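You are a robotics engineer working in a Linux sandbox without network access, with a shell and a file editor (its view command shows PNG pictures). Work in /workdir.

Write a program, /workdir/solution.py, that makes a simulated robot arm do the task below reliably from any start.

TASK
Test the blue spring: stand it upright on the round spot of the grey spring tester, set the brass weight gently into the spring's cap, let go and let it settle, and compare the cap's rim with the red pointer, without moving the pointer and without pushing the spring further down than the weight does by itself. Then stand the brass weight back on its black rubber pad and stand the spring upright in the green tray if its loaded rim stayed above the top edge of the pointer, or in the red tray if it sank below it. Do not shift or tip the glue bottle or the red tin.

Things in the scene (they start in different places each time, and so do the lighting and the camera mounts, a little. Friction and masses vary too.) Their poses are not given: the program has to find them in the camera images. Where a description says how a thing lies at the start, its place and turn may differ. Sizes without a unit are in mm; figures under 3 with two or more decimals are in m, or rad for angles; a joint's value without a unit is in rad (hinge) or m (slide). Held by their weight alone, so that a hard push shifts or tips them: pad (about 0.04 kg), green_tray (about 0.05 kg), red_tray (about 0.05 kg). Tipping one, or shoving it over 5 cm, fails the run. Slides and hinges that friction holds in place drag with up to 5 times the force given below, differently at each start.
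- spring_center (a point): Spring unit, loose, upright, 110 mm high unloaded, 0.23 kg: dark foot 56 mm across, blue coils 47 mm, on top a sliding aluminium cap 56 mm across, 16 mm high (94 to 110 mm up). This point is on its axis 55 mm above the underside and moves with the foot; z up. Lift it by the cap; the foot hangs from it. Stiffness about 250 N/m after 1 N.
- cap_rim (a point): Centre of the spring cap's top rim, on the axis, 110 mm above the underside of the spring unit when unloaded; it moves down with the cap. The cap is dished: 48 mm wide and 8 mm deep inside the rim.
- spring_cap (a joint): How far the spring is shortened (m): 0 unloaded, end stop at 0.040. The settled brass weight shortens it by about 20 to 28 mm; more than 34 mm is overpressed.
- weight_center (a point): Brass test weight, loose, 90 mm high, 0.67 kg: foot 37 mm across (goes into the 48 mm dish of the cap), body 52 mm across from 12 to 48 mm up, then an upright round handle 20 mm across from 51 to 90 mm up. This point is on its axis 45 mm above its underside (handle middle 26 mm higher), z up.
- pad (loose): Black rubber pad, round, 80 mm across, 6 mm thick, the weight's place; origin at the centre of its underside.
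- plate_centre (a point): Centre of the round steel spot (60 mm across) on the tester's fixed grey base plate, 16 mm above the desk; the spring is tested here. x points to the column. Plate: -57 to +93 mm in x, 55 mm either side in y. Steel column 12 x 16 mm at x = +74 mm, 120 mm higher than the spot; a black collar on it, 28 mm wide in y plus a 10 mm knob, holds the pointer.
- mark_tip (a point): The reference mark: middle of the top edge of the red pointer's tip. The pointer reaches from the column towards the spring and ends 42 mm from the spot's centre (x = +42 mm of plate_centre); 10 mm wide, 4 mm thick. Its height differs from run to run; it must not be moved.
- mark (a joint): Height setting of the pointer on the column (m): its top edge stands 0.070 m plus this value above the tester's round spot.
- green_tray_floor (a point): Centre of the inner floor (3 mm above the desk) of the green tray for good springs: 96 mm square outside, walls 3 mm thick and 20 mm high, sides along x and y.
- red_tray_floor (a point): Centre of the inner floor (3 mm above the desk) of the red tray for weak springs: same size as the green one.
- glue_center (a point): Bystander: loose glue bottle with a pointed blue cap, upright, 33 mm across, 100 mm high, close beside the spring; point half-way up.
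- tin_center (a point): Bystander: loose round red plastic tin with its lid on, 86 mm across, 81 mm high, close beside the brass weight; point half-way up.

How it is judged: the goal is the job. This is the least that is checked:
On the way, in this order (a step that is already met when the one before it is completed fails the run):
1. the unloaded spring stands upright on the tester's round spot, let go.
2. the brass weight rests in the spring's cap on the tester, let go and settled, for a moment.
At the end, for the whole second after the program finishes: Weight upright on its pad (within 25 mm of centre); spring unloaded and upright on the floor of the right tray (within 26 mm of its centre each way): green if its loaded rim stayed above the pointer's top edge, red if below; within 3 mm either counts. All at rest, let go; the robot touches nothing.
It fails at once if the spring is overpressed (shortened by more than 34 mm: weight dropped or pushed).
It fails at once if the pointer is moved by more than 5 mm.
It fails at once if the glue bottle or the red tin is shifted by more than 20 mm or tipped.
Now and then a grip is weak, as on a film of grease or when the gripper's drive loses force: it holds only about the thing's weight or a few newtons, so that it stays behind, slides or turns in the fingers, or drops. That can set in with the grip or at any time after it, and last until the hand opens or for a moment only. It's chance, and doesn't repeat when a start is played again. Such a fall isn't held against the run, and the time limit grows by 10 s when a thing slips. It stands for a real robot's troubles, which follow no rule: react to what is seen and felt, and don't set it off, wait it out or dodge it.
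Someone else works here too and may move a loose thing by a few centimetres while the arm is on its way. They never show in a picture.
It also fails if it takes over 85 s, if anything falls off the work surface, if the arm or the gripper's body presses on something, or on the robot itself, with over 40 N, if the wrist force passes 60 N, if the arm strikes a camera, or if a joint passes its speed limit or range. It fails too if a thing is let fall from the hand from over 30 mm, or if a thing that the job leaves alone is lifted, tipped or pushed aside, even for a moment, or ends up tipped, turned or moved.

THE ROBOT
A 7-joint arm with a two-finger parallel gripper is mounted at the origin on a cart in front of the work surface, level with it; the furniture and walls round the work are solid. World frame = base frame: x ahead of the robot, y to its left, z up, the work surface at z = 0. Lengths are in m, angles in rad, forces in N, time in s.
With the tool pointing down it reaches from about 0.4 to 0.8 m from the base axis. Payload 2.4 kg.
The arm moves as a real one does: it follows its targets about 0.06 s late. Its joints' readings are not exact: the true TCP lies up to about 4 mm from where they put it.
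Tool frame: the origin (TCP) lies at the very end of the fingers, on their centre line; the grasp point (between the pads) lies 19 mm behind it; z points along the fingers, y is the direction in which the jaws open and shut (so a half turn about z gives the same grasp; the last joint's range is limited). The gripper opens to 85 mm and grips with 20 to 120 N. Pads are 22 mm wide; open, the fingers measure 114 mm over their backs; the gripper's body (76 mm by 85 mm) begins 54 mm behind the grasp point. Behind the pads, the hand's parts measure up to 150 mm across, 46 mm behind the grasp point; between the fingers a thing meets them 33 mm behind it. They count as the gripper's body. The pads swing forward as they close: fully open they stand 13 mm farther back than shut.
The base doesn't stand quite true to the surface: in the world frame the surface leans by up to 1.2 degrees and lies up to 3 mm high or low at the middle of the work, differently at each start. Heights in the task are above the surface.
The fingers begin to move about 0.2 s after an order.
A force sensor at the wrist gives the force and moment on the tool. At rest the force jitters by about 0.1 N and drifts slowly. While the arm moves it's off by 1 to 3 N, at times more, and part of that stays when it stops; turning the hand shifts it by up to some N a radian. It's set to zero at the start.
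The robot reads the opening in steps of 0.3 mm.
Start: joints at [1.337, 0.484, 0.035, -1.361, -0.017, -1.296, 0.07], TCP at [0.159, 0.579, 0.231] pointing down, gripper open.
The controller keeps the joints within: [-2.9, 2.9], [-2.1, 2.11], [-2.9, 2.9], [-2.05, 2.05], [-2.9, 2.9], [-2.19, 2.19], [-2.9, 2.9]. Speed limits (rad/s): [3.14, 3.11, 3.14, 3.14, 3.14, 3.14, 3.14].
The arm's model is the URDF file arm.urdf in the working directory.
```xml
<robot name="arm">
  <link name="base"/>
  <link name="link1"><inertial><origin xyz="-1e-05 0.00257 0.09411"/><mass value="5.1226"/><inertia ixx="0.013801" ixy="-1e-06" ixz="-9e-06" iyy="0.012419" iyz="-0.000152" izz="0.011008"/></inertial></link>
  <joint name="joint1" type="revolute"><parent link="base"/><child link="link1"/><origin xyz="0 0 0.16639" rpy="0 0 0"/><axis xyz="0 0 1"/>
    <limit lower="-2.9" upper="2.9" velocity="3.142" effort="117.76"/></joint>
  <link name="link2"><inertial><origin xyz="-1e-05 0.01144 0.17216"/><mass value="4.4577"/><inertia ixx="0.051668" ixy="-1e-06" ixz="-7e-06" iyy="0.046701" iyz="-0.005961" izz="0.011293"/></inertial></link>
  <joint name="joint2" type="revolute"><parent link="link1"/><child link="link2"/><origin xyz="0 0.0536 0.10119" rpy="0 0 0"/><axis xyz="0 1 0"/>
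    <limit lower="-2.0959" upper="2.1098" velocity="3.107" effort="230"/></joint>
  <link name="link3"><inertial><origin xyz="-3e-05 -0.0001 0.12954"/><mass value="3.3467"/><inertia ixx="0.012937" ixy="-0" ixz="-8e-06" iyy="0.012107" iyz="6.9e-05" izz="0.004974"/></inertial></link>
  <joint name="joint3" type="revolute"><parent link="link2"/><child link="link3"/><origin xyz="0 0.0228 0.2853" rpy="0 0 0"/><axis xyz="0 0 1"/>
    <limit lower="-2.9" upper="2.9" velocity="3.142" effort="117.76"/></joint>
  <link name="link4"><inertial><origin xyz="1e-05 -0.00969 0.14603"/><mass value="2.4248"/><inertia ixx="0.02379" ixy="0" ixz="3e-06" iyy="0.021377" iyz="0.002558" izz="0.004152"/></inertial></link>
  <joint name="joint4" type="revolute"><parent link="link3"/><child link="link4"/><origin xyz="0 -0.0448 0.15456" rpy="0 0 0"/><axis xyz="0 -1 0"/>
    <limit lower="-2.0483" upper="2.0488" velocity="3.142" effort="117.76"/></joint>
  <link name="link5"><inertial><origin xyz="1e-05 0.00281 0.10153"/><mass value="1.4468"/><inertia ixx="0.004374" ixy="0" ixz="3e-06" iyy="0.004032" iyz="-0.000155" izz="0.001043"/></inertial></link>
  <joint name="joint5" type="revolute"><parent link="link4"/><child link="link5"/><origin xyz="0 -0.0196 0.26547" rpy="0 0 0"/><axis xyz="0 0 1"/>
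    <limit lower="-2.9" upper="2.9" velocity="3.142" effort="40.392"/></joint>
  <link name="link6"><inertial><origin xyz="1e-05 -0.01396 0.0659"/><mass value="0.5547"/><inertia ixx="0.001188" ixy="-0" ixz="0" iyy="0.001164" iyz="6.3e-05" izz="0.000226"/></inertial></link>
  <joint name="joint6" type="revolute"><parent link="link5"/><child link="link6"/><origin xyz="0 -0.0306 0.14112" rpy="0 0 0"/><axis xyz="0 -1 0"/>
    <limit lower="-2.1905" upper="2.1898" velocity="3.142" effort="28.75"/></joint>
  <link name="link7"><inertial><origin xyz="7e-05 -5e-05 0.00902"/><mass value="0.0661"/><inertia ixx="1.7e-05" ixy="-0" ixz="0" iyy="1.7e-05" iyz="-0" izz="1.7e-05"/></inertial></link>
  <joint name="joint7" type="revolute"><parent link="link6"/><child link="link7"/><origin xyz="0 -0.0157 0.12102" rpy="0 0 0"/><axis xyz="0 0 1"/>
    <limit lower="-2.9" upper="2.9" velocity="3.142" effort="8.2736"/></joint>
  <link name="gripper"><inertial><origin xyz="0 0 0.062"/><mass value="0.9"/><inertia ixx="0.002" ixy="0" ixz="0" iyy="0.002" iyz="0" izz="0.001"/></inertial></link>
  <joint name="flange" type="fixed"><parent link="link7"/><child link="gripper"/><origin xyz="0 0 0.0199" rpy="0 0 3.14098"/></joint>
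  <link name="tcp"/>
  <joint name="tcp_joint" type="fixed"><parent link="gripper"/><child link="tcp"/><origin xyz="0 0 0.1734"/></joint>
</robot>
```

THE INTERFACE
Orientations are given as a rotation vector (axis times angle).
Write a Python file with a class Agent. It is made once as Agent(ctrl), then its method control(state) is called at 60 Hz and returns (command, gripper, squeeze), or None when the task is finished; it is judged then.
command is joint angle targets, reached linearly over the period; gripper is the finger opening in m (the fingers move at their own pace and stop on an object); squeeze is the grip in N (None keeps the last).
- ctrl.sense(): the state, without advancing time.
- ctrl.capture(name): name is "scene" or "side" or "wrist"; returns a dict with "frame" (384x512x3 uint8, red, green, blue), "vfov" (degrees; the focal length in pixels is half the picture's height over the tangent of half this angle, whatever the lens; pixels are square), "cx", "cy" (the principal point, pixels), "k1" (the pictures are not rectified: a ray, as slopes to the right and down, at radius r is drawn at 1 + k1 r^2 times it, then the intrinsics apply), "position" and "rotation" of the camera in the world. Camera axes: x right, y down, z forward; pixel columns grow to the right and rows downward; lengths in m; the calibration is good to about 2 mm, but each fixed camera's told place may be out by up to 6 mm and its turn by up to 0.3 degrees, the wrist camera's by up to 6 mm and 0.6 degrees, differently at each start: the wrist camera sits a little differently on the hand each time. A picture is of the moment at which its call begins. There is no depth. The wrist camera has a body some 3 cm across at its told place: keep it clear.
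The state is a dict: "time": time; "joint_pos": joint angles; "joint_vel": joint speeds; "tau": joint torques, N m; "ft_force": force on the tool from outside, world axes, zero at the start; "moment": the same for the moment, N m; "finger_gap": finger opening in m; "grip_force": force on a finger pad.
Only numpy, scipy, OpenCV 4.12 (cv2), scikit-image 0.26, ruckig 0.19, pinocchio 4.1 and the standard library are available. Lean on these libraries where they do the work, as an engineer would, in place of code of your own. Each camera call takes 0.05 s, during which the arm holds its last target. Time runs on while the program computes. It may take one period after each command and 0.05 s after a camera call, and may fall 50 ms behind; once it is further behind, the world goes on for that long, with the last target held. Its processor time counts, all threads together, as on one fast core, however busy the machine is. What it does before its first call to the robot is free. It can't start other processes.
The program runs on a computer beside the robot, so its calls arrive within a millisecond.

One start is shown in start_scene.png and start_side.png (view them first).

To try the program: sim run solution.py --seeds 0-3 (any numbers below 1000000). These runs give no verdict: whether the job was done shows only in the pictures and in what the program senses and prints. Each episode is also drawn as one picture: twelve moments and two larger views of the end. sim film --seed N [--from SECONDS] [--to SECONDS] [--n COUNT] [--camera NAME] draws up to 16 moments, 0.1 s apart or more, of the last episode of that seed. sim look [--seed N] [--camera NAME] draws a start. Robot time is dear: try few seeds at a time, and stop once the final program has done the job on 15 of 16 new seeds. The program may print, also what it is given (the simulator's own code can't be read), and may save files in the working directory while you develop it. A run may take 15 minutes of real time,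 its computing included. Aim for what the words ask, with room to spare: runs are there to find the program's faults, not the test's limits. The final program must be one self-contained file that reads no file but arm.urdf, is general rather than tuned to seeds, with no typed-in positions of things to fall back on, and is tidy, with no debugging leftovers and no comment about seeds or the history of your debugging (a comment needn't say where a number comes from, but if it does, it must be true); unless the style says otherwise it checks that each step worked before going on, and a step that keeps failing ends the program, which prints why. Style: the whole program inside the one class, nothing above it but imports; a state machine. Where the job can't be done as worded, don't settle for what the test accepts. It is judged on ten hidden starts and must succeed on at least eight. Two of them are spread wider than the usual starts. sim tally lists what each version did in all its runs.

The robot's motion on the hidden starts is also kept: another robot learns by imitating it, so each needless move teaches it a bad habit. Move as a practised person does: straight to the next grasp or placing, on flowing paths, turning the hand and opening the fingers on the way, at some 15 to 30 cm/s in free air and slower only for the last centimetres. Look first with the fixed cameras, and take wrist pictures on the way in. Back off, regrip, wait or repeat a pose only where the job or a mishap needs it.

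View /workdir/start_scene.png

View /workdir/start_side.png

```bash
cd /workdir; ls -la; sim --help; sim run --help; sim look --help; sim film --help; nproc; python -V
```

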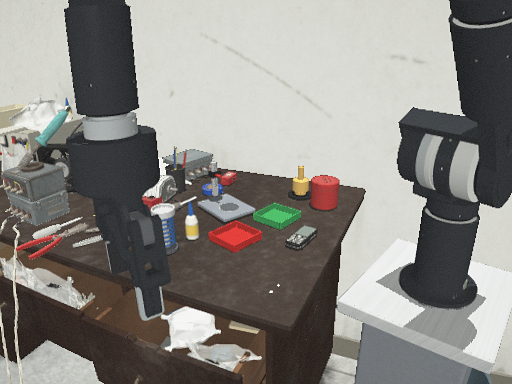

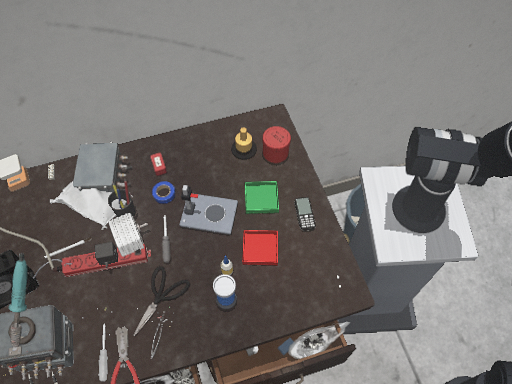

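```text
total 636
drwxr-xr-x  3 agent agent   4096 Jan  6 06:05 .
drwxr-xr-x 23 root  root    4096 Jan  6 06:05 ..
-rw-r--r--  1 agent agent   3470 Jan  1  1970 arm.urdf
drwxr-xr-x  2 agent agent   4096 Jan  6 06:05 pics
-rw-r--r--  1 agent agent 327119 Jan  1  1970 start_scene.png
-rw-r--r--  1 agent agent 305100 Jan  1  1970 start_side.png
usage: sim [-h] {run,look,film,tally} ...

positional arguments:
  {run,look,film,tally}

options:
  -h, --help            show this help message and exit
usage: sim run [-h] [--seeds SEEDS] [--film] program

positional arguments:
  program

options:
  -h, --help     show this help message and exit
  --seeds SEEDS
  --film
usage: sim look [-h] [--seed SEED] [--camera CAMERA]

options:
  -h, --help       show this help message and exit
  --seed SEED
  --camera CAMERA
usage: sim film [-h] [--seed SEED] [--from START] [--to STOP] [--n N]
                [--camera CAMERA]

options:
  -h, --help       show this help message and exit
  --seed SEED
  --from START
  --to STOP
  --n N
  --camera CAMERA
4
Python 3.13.15
```

```bash
cd /workdir; ls pics; cat arm.urdf | head -5; for s in 0 1 2; do sim look --seed $s; done; sim look --seed 0 --camera wrist; ls pics; sim tally
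```

```text
<robot name="arm">
  <link name="base"/>
  <link name="link1"><inertial><origin xyz="-1e-05 0.00257 0.09411"/><mass value="5.1226"/><inertia ixx="0.013801" ixy="-1e-06" ixz="-9e-06" iyy="0.012419" iyz="-0.000152" izz="0.011008"/></inertial></link>
  <joint name="joint1" type="revolute"><parent link="base"/><child link="link1"/><origin xyz="0 0 0.16639" rpy="0 0 0"/><axis xyz="0 0 1"/>
    <limit lower="-2.9" upper="2.9" velocity="3.142" effort="117.76"/></joint>
picture: /workdir/pics/look_1.png
picture: /workdir/pics/look_2.png
picture: /workdir/pics/look_3.png
picture: /workdir/pics/look_4.png
look_1.png
look_2.png
look_3.png
look_4.png
no runs yet
```

View /workdir/pics/look_1.png

View /workdir/pics/look_2.png

View /workdir/pics/look_4.png

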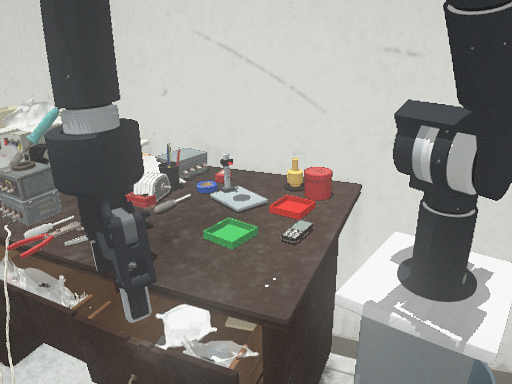

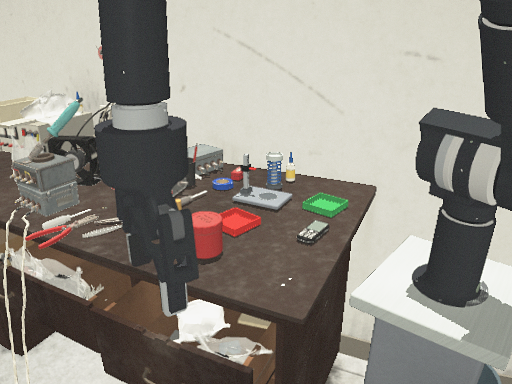

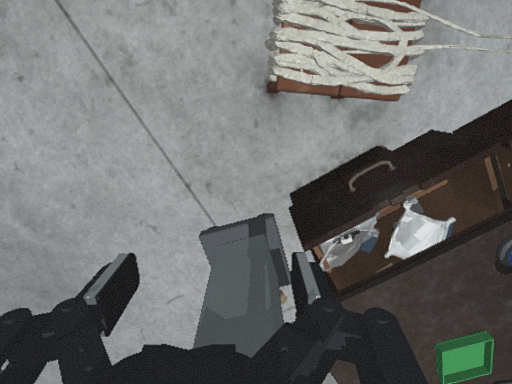

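```bash
cd /workdir; mkdir -p dev data; cat > dev/grab.py <<'E'
import numpy as np, pickle, time, os
class Agent:
    def __init__(s, ctrl): s.c=ctrl
    def control(s, st):
        d={n:s.c.capture(n) for n in ("scene","side","wrist")}
        d['state']=st
        f='data/start_%d.pkl'%time.time_ns()
        pickle.dump(d,open(f,'wb'))
        print(f)
        return None
E
time sim run dev/grab.py --seeds 0-11; ls data
```

```text
seed 0: ran (1.45 s)
  peaks (forces smoothed over 0.04 s; joint_speed as a share of its limit): {'wrist_N': 0.03, 'joint_speed': 0.0}
  printed:
    data/start_1799215636294591738.pkl
seed 1: ran (1.45 s)
  peaks (forces smoothed over 0.04 s; joint_speed as a share of its limit): {'wrist_N': 0.02, 'joint_speed': 0.0}
  printed:
    data/start_1799215636344018711.pkl
seed 2: ran (1.45 s)
  peaks (forces smoothed over 0.04 s; joint_speed as a share of its limit): {'wrist_N': 0.02, 'joint_speed': 0.0}
  printed:
    data/start_1799215636678701276.pkl
seed 3: ran (1.45 s)
  peaks (forces smoothed over 0.04 s; joint_speed as a share of its limit): {'wrist_N': 0.03, 'joint_speed': 0.0}
  printed:
    data/start_1799215641306372584.pkl
seed 4: ran (1.45 s)
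  peaks (forces smoothed over 0.04 s; joint_speed as a share of its limit): {'wrist_N': 0.03, 'joint_speed': 0.0}
  printed:
    data/start_1799215653405086961.pkl
seed 5: ran (1.45 s)
  peaks (forces smoothed over 0.04 s; joint_speed as a share of its limit): {'wrist_N': 0.02, 'joint_speed': 0.0}
  printed:
    data/start_1799215653393114640.pkl
seed 6: ran (1.45 s)
  peaks (forces smoothed over 0.04 s; joint_speed as a share of its limit): {'wrist_N': 0.02, 'joint_speed': 0.0}
  printed:
    data/start_1799215653007243551.pkl
seed 7: ran (1.45 s)
  peaks (forces smoothed over 0.04 s; joint_speed as a share of its limit): {'wrist_N': 0.02, 'joint_speed': 0.0}
  printed:
    data/start_1799215659454601940.pkl
seed 8: ran (1.45 s)
  peaks (forces smoothed over 0.04 s; joint_speed as a share of its limit): {'wrist_N': 0.02, 'joint_speed': 0.0}
  printed:
    data/start_1799215668853354863.pkl
seed 9: ran (1.45 s)
  peaks (forces smoothed over 0.04 s; joint_speed as a share of its limit): {'wrist_N': 0.03, 'joint_speed': 0.0}
  printed:
    data/start_1799215668412648615.pkl
seed 10: ran (1.45 s)
  peaks (forces smoothed over 0.04 s; joint_speed as a share of its limit): {'wrist_N': 0.02, 'joint_speed': 0.0}
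  printed:
    data/start_1799215667947268506.pkl
seed 11: ran (1.45 s)
  peaks (forces smoothed over 0.04 s; joint_speed as a share of its limit): {'wrist_N': 0.02, 'joint_speed': 0.0}
  printed:
    data/start_1799215672480405961.pkl
12 run
start_1799215636294591738.pkl
start_1799215636344018711.pkl
start_1799215636678701276.pkl
start_1799215641306372584.pkl
start_1799215653007243551.pkl
start_1799215653393114640.pkl
start_1799215653405086961.pkl
start_1799215659454601940.pkl
start_1799215667947268506.pkl
start_1799215668412648615.pkl
start_1799215668853354863.pkl
start_1799215672480405961.pkl

real	0m46.149s
user	0m0.048s
sys	0m0.020s
```

```bash
cd /workdir/data; i=0; for f in 636294591738 636344018711 636678701276 641306372584 653405086961 653393114640 653007243551 659454601940 668853354863 668412648615 667947268506 672480405961; do mv start_1799215$f.pkl s$i.pkl; i=$((i+1)); done; cd ..
cat > dev/show.py <<'E'
import pickle,numpy as np,cv2
np.set_printoptions(precision=4,suppress=True)
D=[pickle.load(open(f'data/s{i}.pkl','rb')) for i in range(12)]
for d in D[:3]:
    for n in ('scene','side','wrist'):
        print(n,{k:v for k,v in d[n].items() if k!='frame'})
    print(d['state'])
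for n,(x0,x1,y0,y1) in (('side',(130,370,95,345)),('scene',(120,380,120,300))):
  for h in range(2):
    t=[cv2.resize(d[n]['frame'][y0:y1,x0:x1,::-1],None,fx=2.4,fy=2.4,interpolation=cv2.INTER_CUBIC) for d in D[h*6:h*6+6]]
    cv2.imwrite(f'pics/m_{n}{h}.png',np.vstack([np.hstack(t[:3]),np.hstack(t[3:])]))
E
python dev/show.py
```

View /workdir/pics/m_side0.png

View /workdir/pics/m_side1.png

View /workdir/pics/m_scene0.png

```text
scene {'vfov': 51.58646351910461, 'cx': 256.65470231247383, 'cy': 185.28366272258972, 'k1': -0.13531216869289042, 'position': array([-0.1408,  0.7316,  0.474 ]), 'rotation': array([-0.7392,  2.1892, -1.4771])}
side {'vfov': 43.49444341638491, 'cx': 251.4662259509506, 'cy': 193.75210455276644, 'k1': -0.15219880656921375, 'position': array([0.4881, 0.6469, 1.2385]), 'rotation': array([ 0.0119,  3.0297, -0.8217])}
wrist {'vfov': 71.04146230523516, 'cx': 254.0487703657366, 'cy': 191.67318133599977, 'k1': -0.03646049476410897, 'position': array([0.2036, 0.6538, 0.3728]), 'rotation': array([ 2.7825, -0.3743, -0.0626])}
{'time': 0.0, 'joint_pos': array([ 1.3367,  0.4855,  0.0354, -1.361 , -0.017 , -1.2965,  0.0701]), 'joint_vel': array([-0.0031, -0.0014, -0.0027,  0.0007,  0.0016,  0.0042,  0.0008]), 'tau': array([ -0.0645, -35.4522,  -1.6415,  16.5859,  -0.6259,  -0.0169,
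         0.0136]), 'ft_force': array([0., 0., 0.]), 'moment': array([-0.0019, -0.0012, -0.0029]), 'grip_force': 0.0, 'finger_gap': 0.085365}
scene {'vfov': 51.58646351910461, 'cx': 256.65470231247383, 'cy': 185.28366272258972, 'k1': -0.13531216869289042, 'position': array([-0.117 ,  0.7558,  0.4749]), 'rotation': array([-0.8147,  2.1755, -1.4812])}
side {'vfov': 43.49444341638491, 'cx': 251.4662259509506, 'cy': 193.75210455276644, 'k1': -0.15219880656921375, 'position': array([0.526 , 0.667 , 1.2505]), 'rotation': array([-0.0411, -3.0081,  0.8291])}
wrist {'vfov': 71.04146230523516, 'cx': 254.0487703657366, 'cy': 191.67318133599977, 'k1': -0.03646049476410897, 'position': array([0.2035, 0.6535, 0.3724]), 'rotation': array([ 2.7817, -0.3741, -0.0626])}
{'time': 0.0, 'joint_pos': array([ 1.3367,  0.4855,  0.0354, -1.3619, -0.017 , -1.2965,  0.0701]), 'joint_vel': array([-0.0027, -0.0001,  0.0034,  0.003 ,  0.0019,  0.0021,  0.0016]), 'tau': array([ -0.6119, -34.9091,  -1.7879,  14.3043,  -0.6433,   0.0211,
         0.0134]), 'ft_force': array([0., 0., 0.]), 'moment': array([ 0.0029, -0.0065,  0.0019]), 'grip_force': 0.0, 'finger_gap': 0.085365}
scene {'vfov': 51.58646351910461, 'cx': 256.65470231247383, 'cy': 185.28366272258972, 'k1': -0.13531216869289042, 'position': array([-0.1473,  0.73  ,  0.4789]), 'rotation': array([-0.7882,  2.1834, -1.4708])}
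side {'vfov': 43.49444341638491, 'cx': 251.4662259509506, 'cy': 193.75210455276644, 'k1': -0.15219880656921375, 'position': array([0.506 , 0.6432, 1.2553]), 'rotation': array([ 0.0315,  3.03  , -0.7812])}
wrist {'vfov': 71.04146230523516, 'cx': 254.0487703657366, 'cy': 191.67318133599977, 'k1': -0.03646049476410897, 'position': array([0.2036, 0.6538, 0.3728]), 'rotation': array([ 2.7825, -0.3743, -0.0626])}
{'time': 0.0, 'joint_pos': array([ 1.3367,  0.4855,  0.0354, -1.361 , -0.017 , -1.2965,  0.0701]), 'joint_vel': array([ 0.002 ,  0.0012,  0.0018, -0.0019,  0.0013,  0.0012,  0.0006]), 'tau': array([  0.0664, -35.5675,  -1.6182,  16.5629,  -0.6145,  -0.0234,
        -0.0024]), 'ft_force': array([0., 0., 0.]), 'moment': array([ 0.0007,  0.0038, -0.002 ]), 'grip_force': 0.0, 'finger_gap': 0.085365}
```

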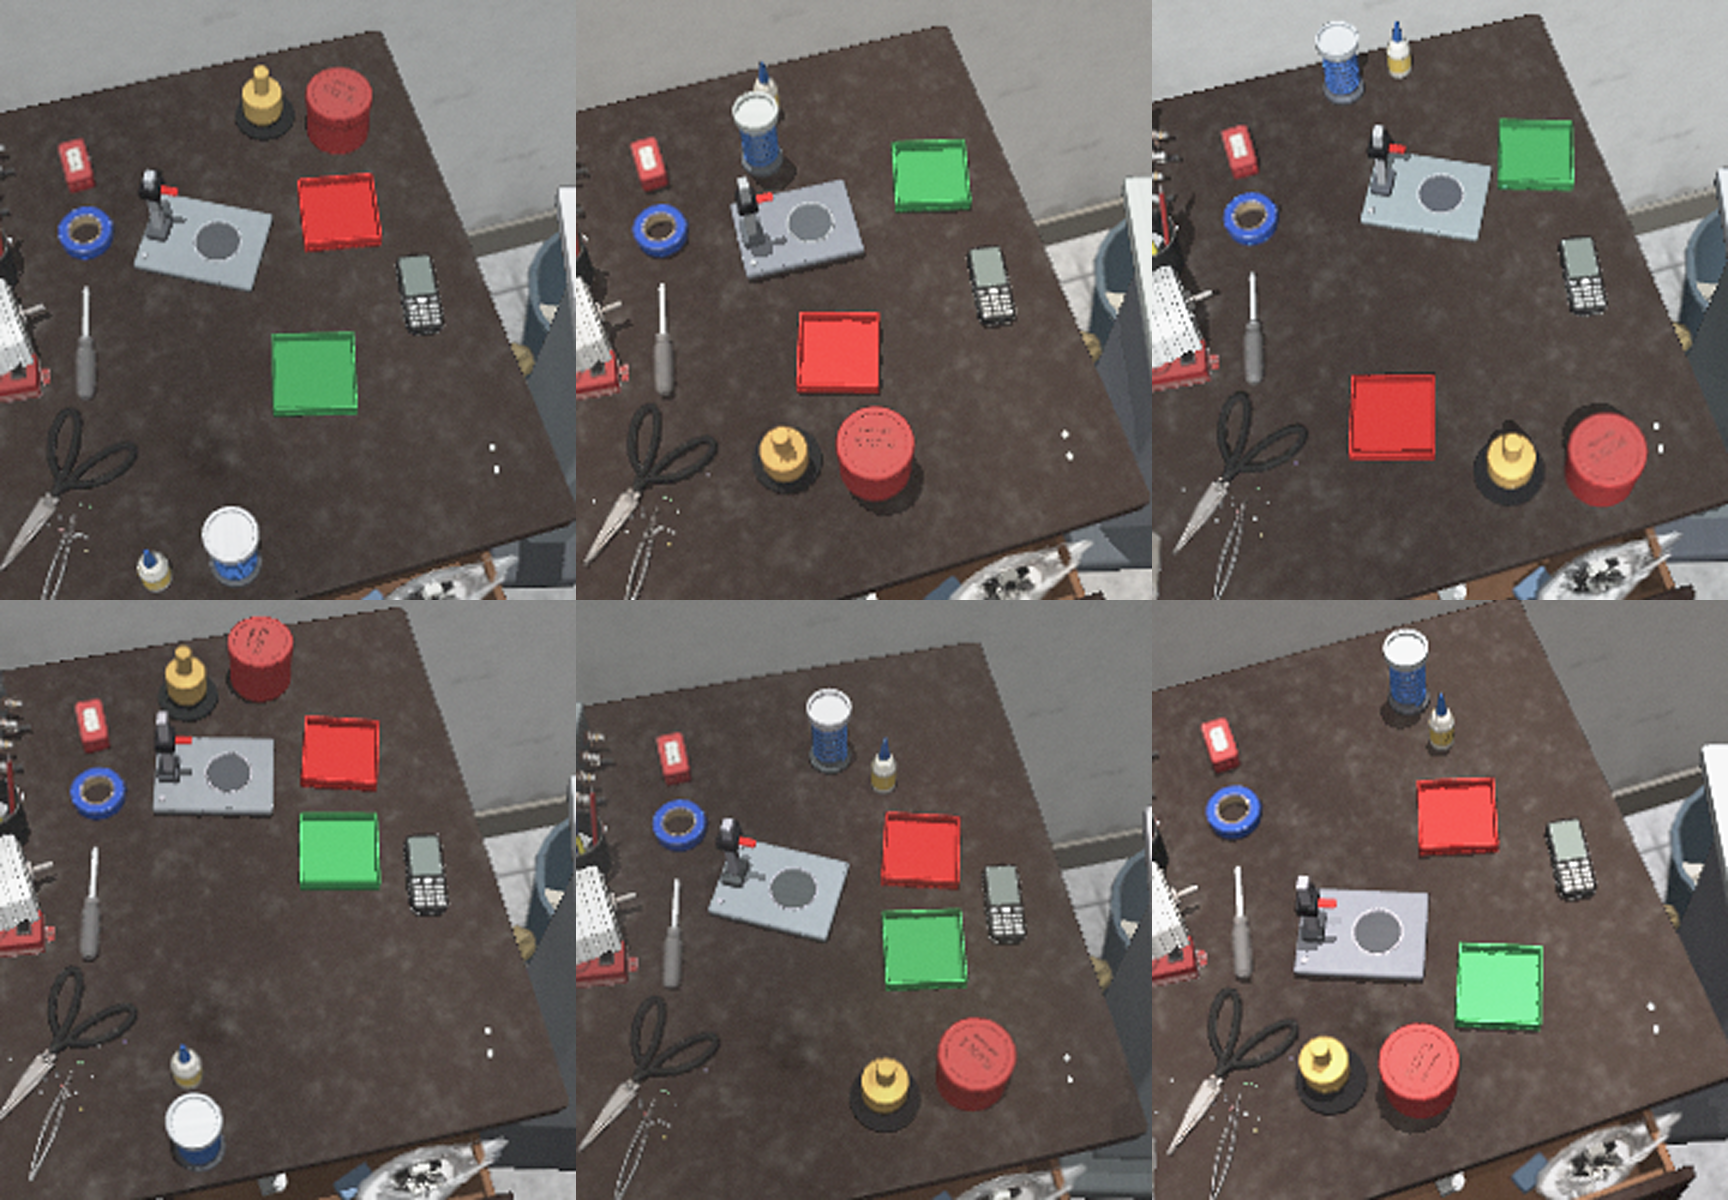

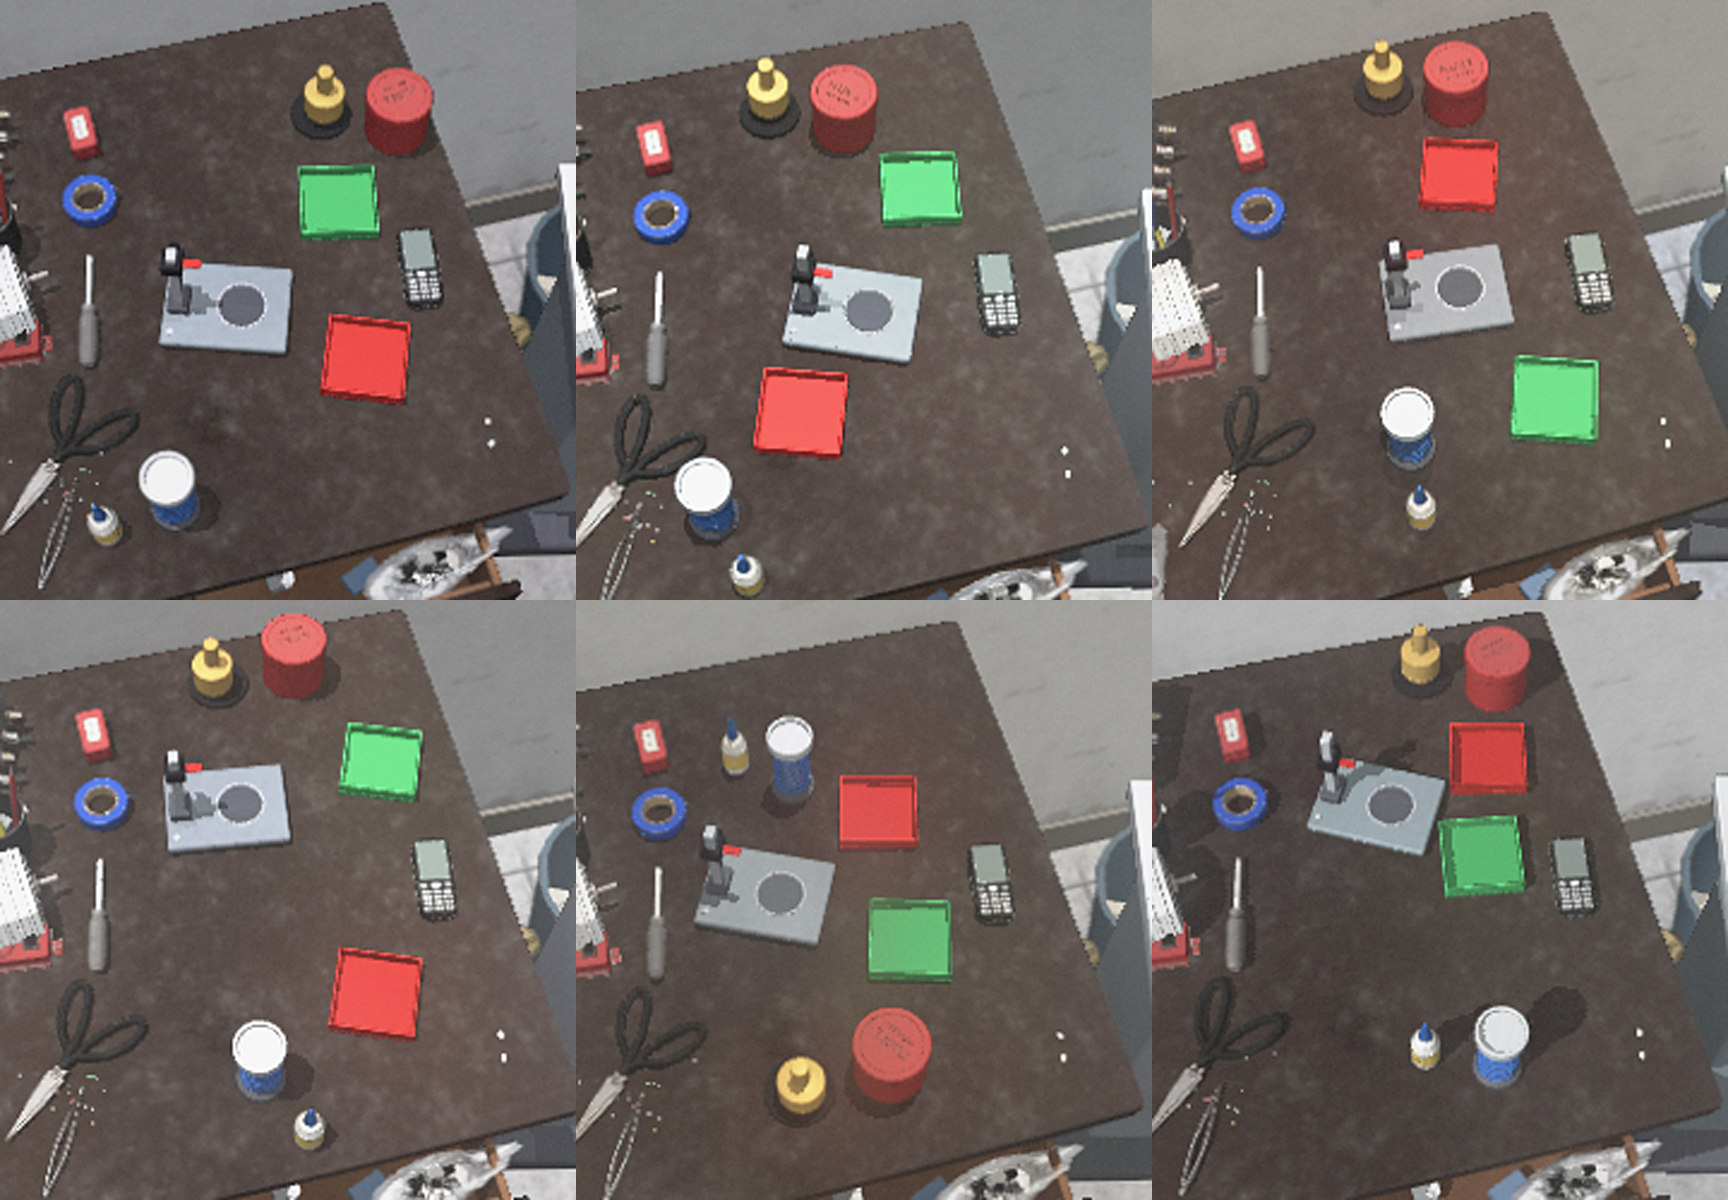

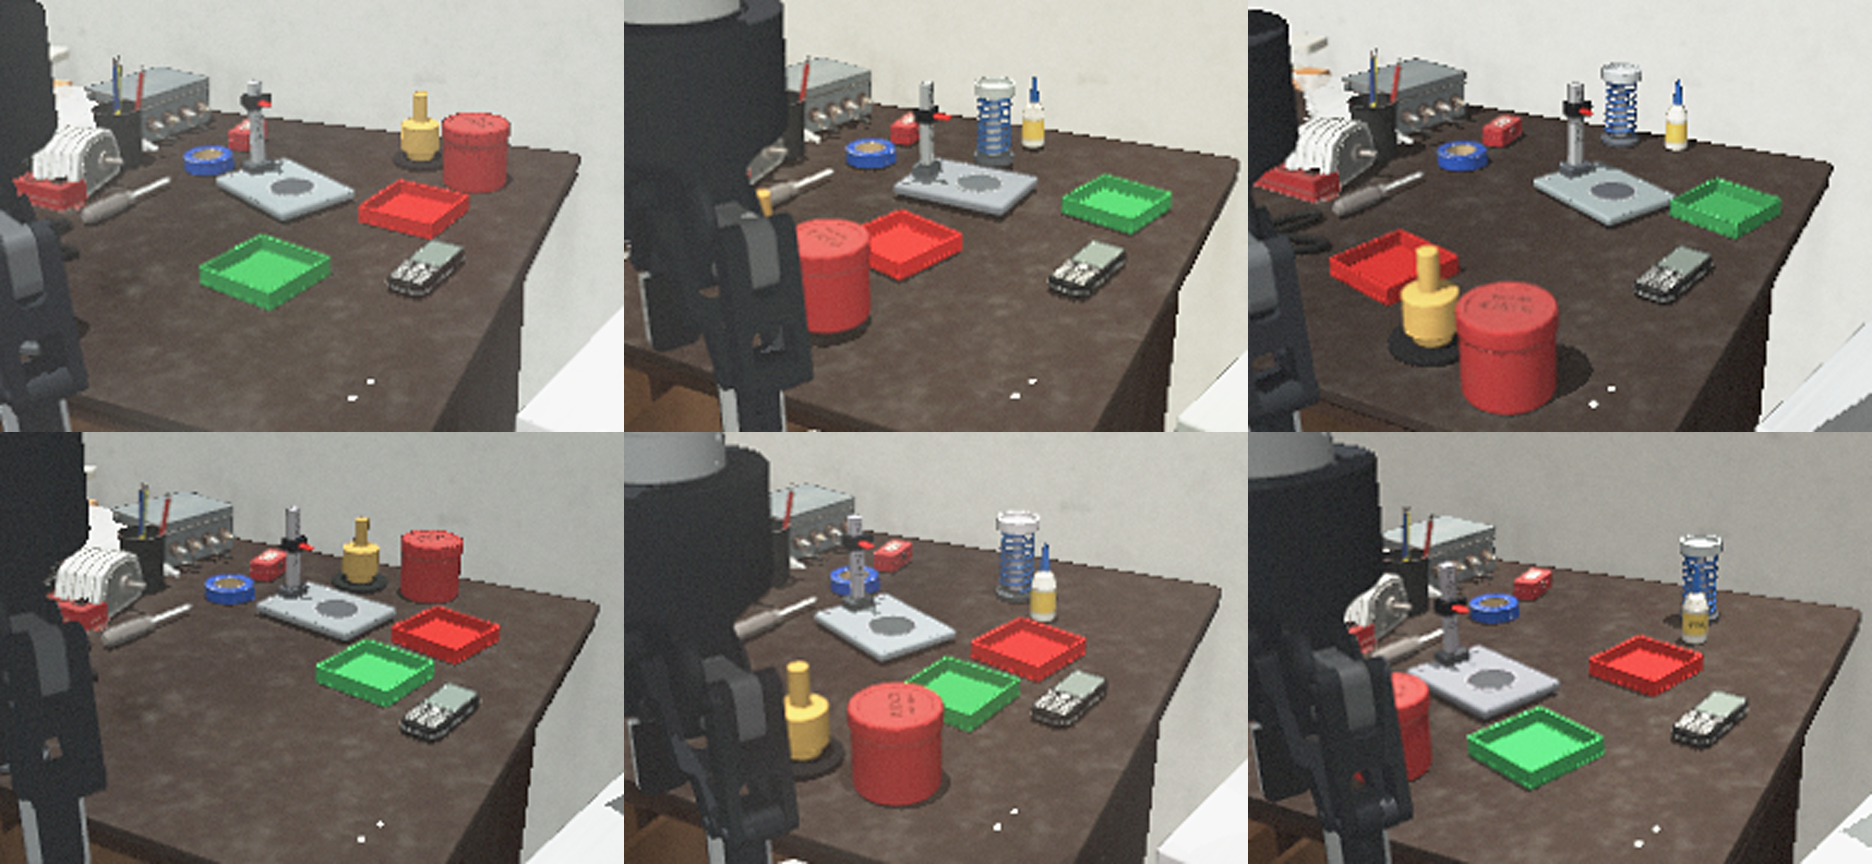

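```bash
cd /workdir; cat > dev/show2.py <<'E'
import pickle,numpy as np,cv2,pinocchio as pin
from scipy.spatial.transform import Rotation as R
np.set_printoptions(precision=4,suppress=True)
D=[pickle.load(open(f'data/s{i}.pkl','rb')) for i in range(12)]
m=pin.buildModelFromUrdf('arm.urdf');da=m.createData();f=m.getFrameId('tcp')
for d in D[:4]:
    pin.framesForwardKinematics(m,da,d['state']['joint_pos']);T=da.oMf[f]
    w=d['wrist']
    print(T.rotation.T@(w['position']-T.translation)); 
print(T);print(T.rotation.T@R.from_rotvec(w['rotation']).as_matrix())
t=[cv2.resize(d['wrist']['frame'][220:384,40:400,::-1],None,fx=1.7,fy=1.7,interpolation=cv2.INTER_CUBIC) for d in D]
cv2.imwrite('pics/m.png',np.vstack([np.hstack(t[i:i+3]) for i in range(0,12,3)]))
cv2.imwrite('pics/m2.png',np.hstack([cv2.resize(D[1]['scene']['frame'][140:220,220:310,::-1],None,fx=9,fy=9,interpolation=cv2.INTER_NEAREST),cv2.resize(D[1]['side']['frame'][115:195,180:270,::-1],None,fx=9,fy=9,interpolation=cv2.INTER_NEAREST)]))
E
python dev/show2.py
```

View /workdir/pics/m.png

View /workdir/pics/m2.png

```text
[ 0.0843  0.0235 -0.1422]
[ 0.0842  0.0235 -0.1423]
[ 0.0842  0.0235 -0.1423]
[ 0.0842  0.0235 -0.1422]
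  R =
    0.264537     0.964375 -0.000314706
    0.964375    -0.264537 -0.000951125
 -0.00100049 -5.18863e-05    -0.999999
  p = 0.158624 0.578248 0.230901

[[ 0.0004 -0.9444 -0.3288]
 [ 1.      0.0001  0.0008]
 [-0.0007 -0.3288  0.9444]]
```

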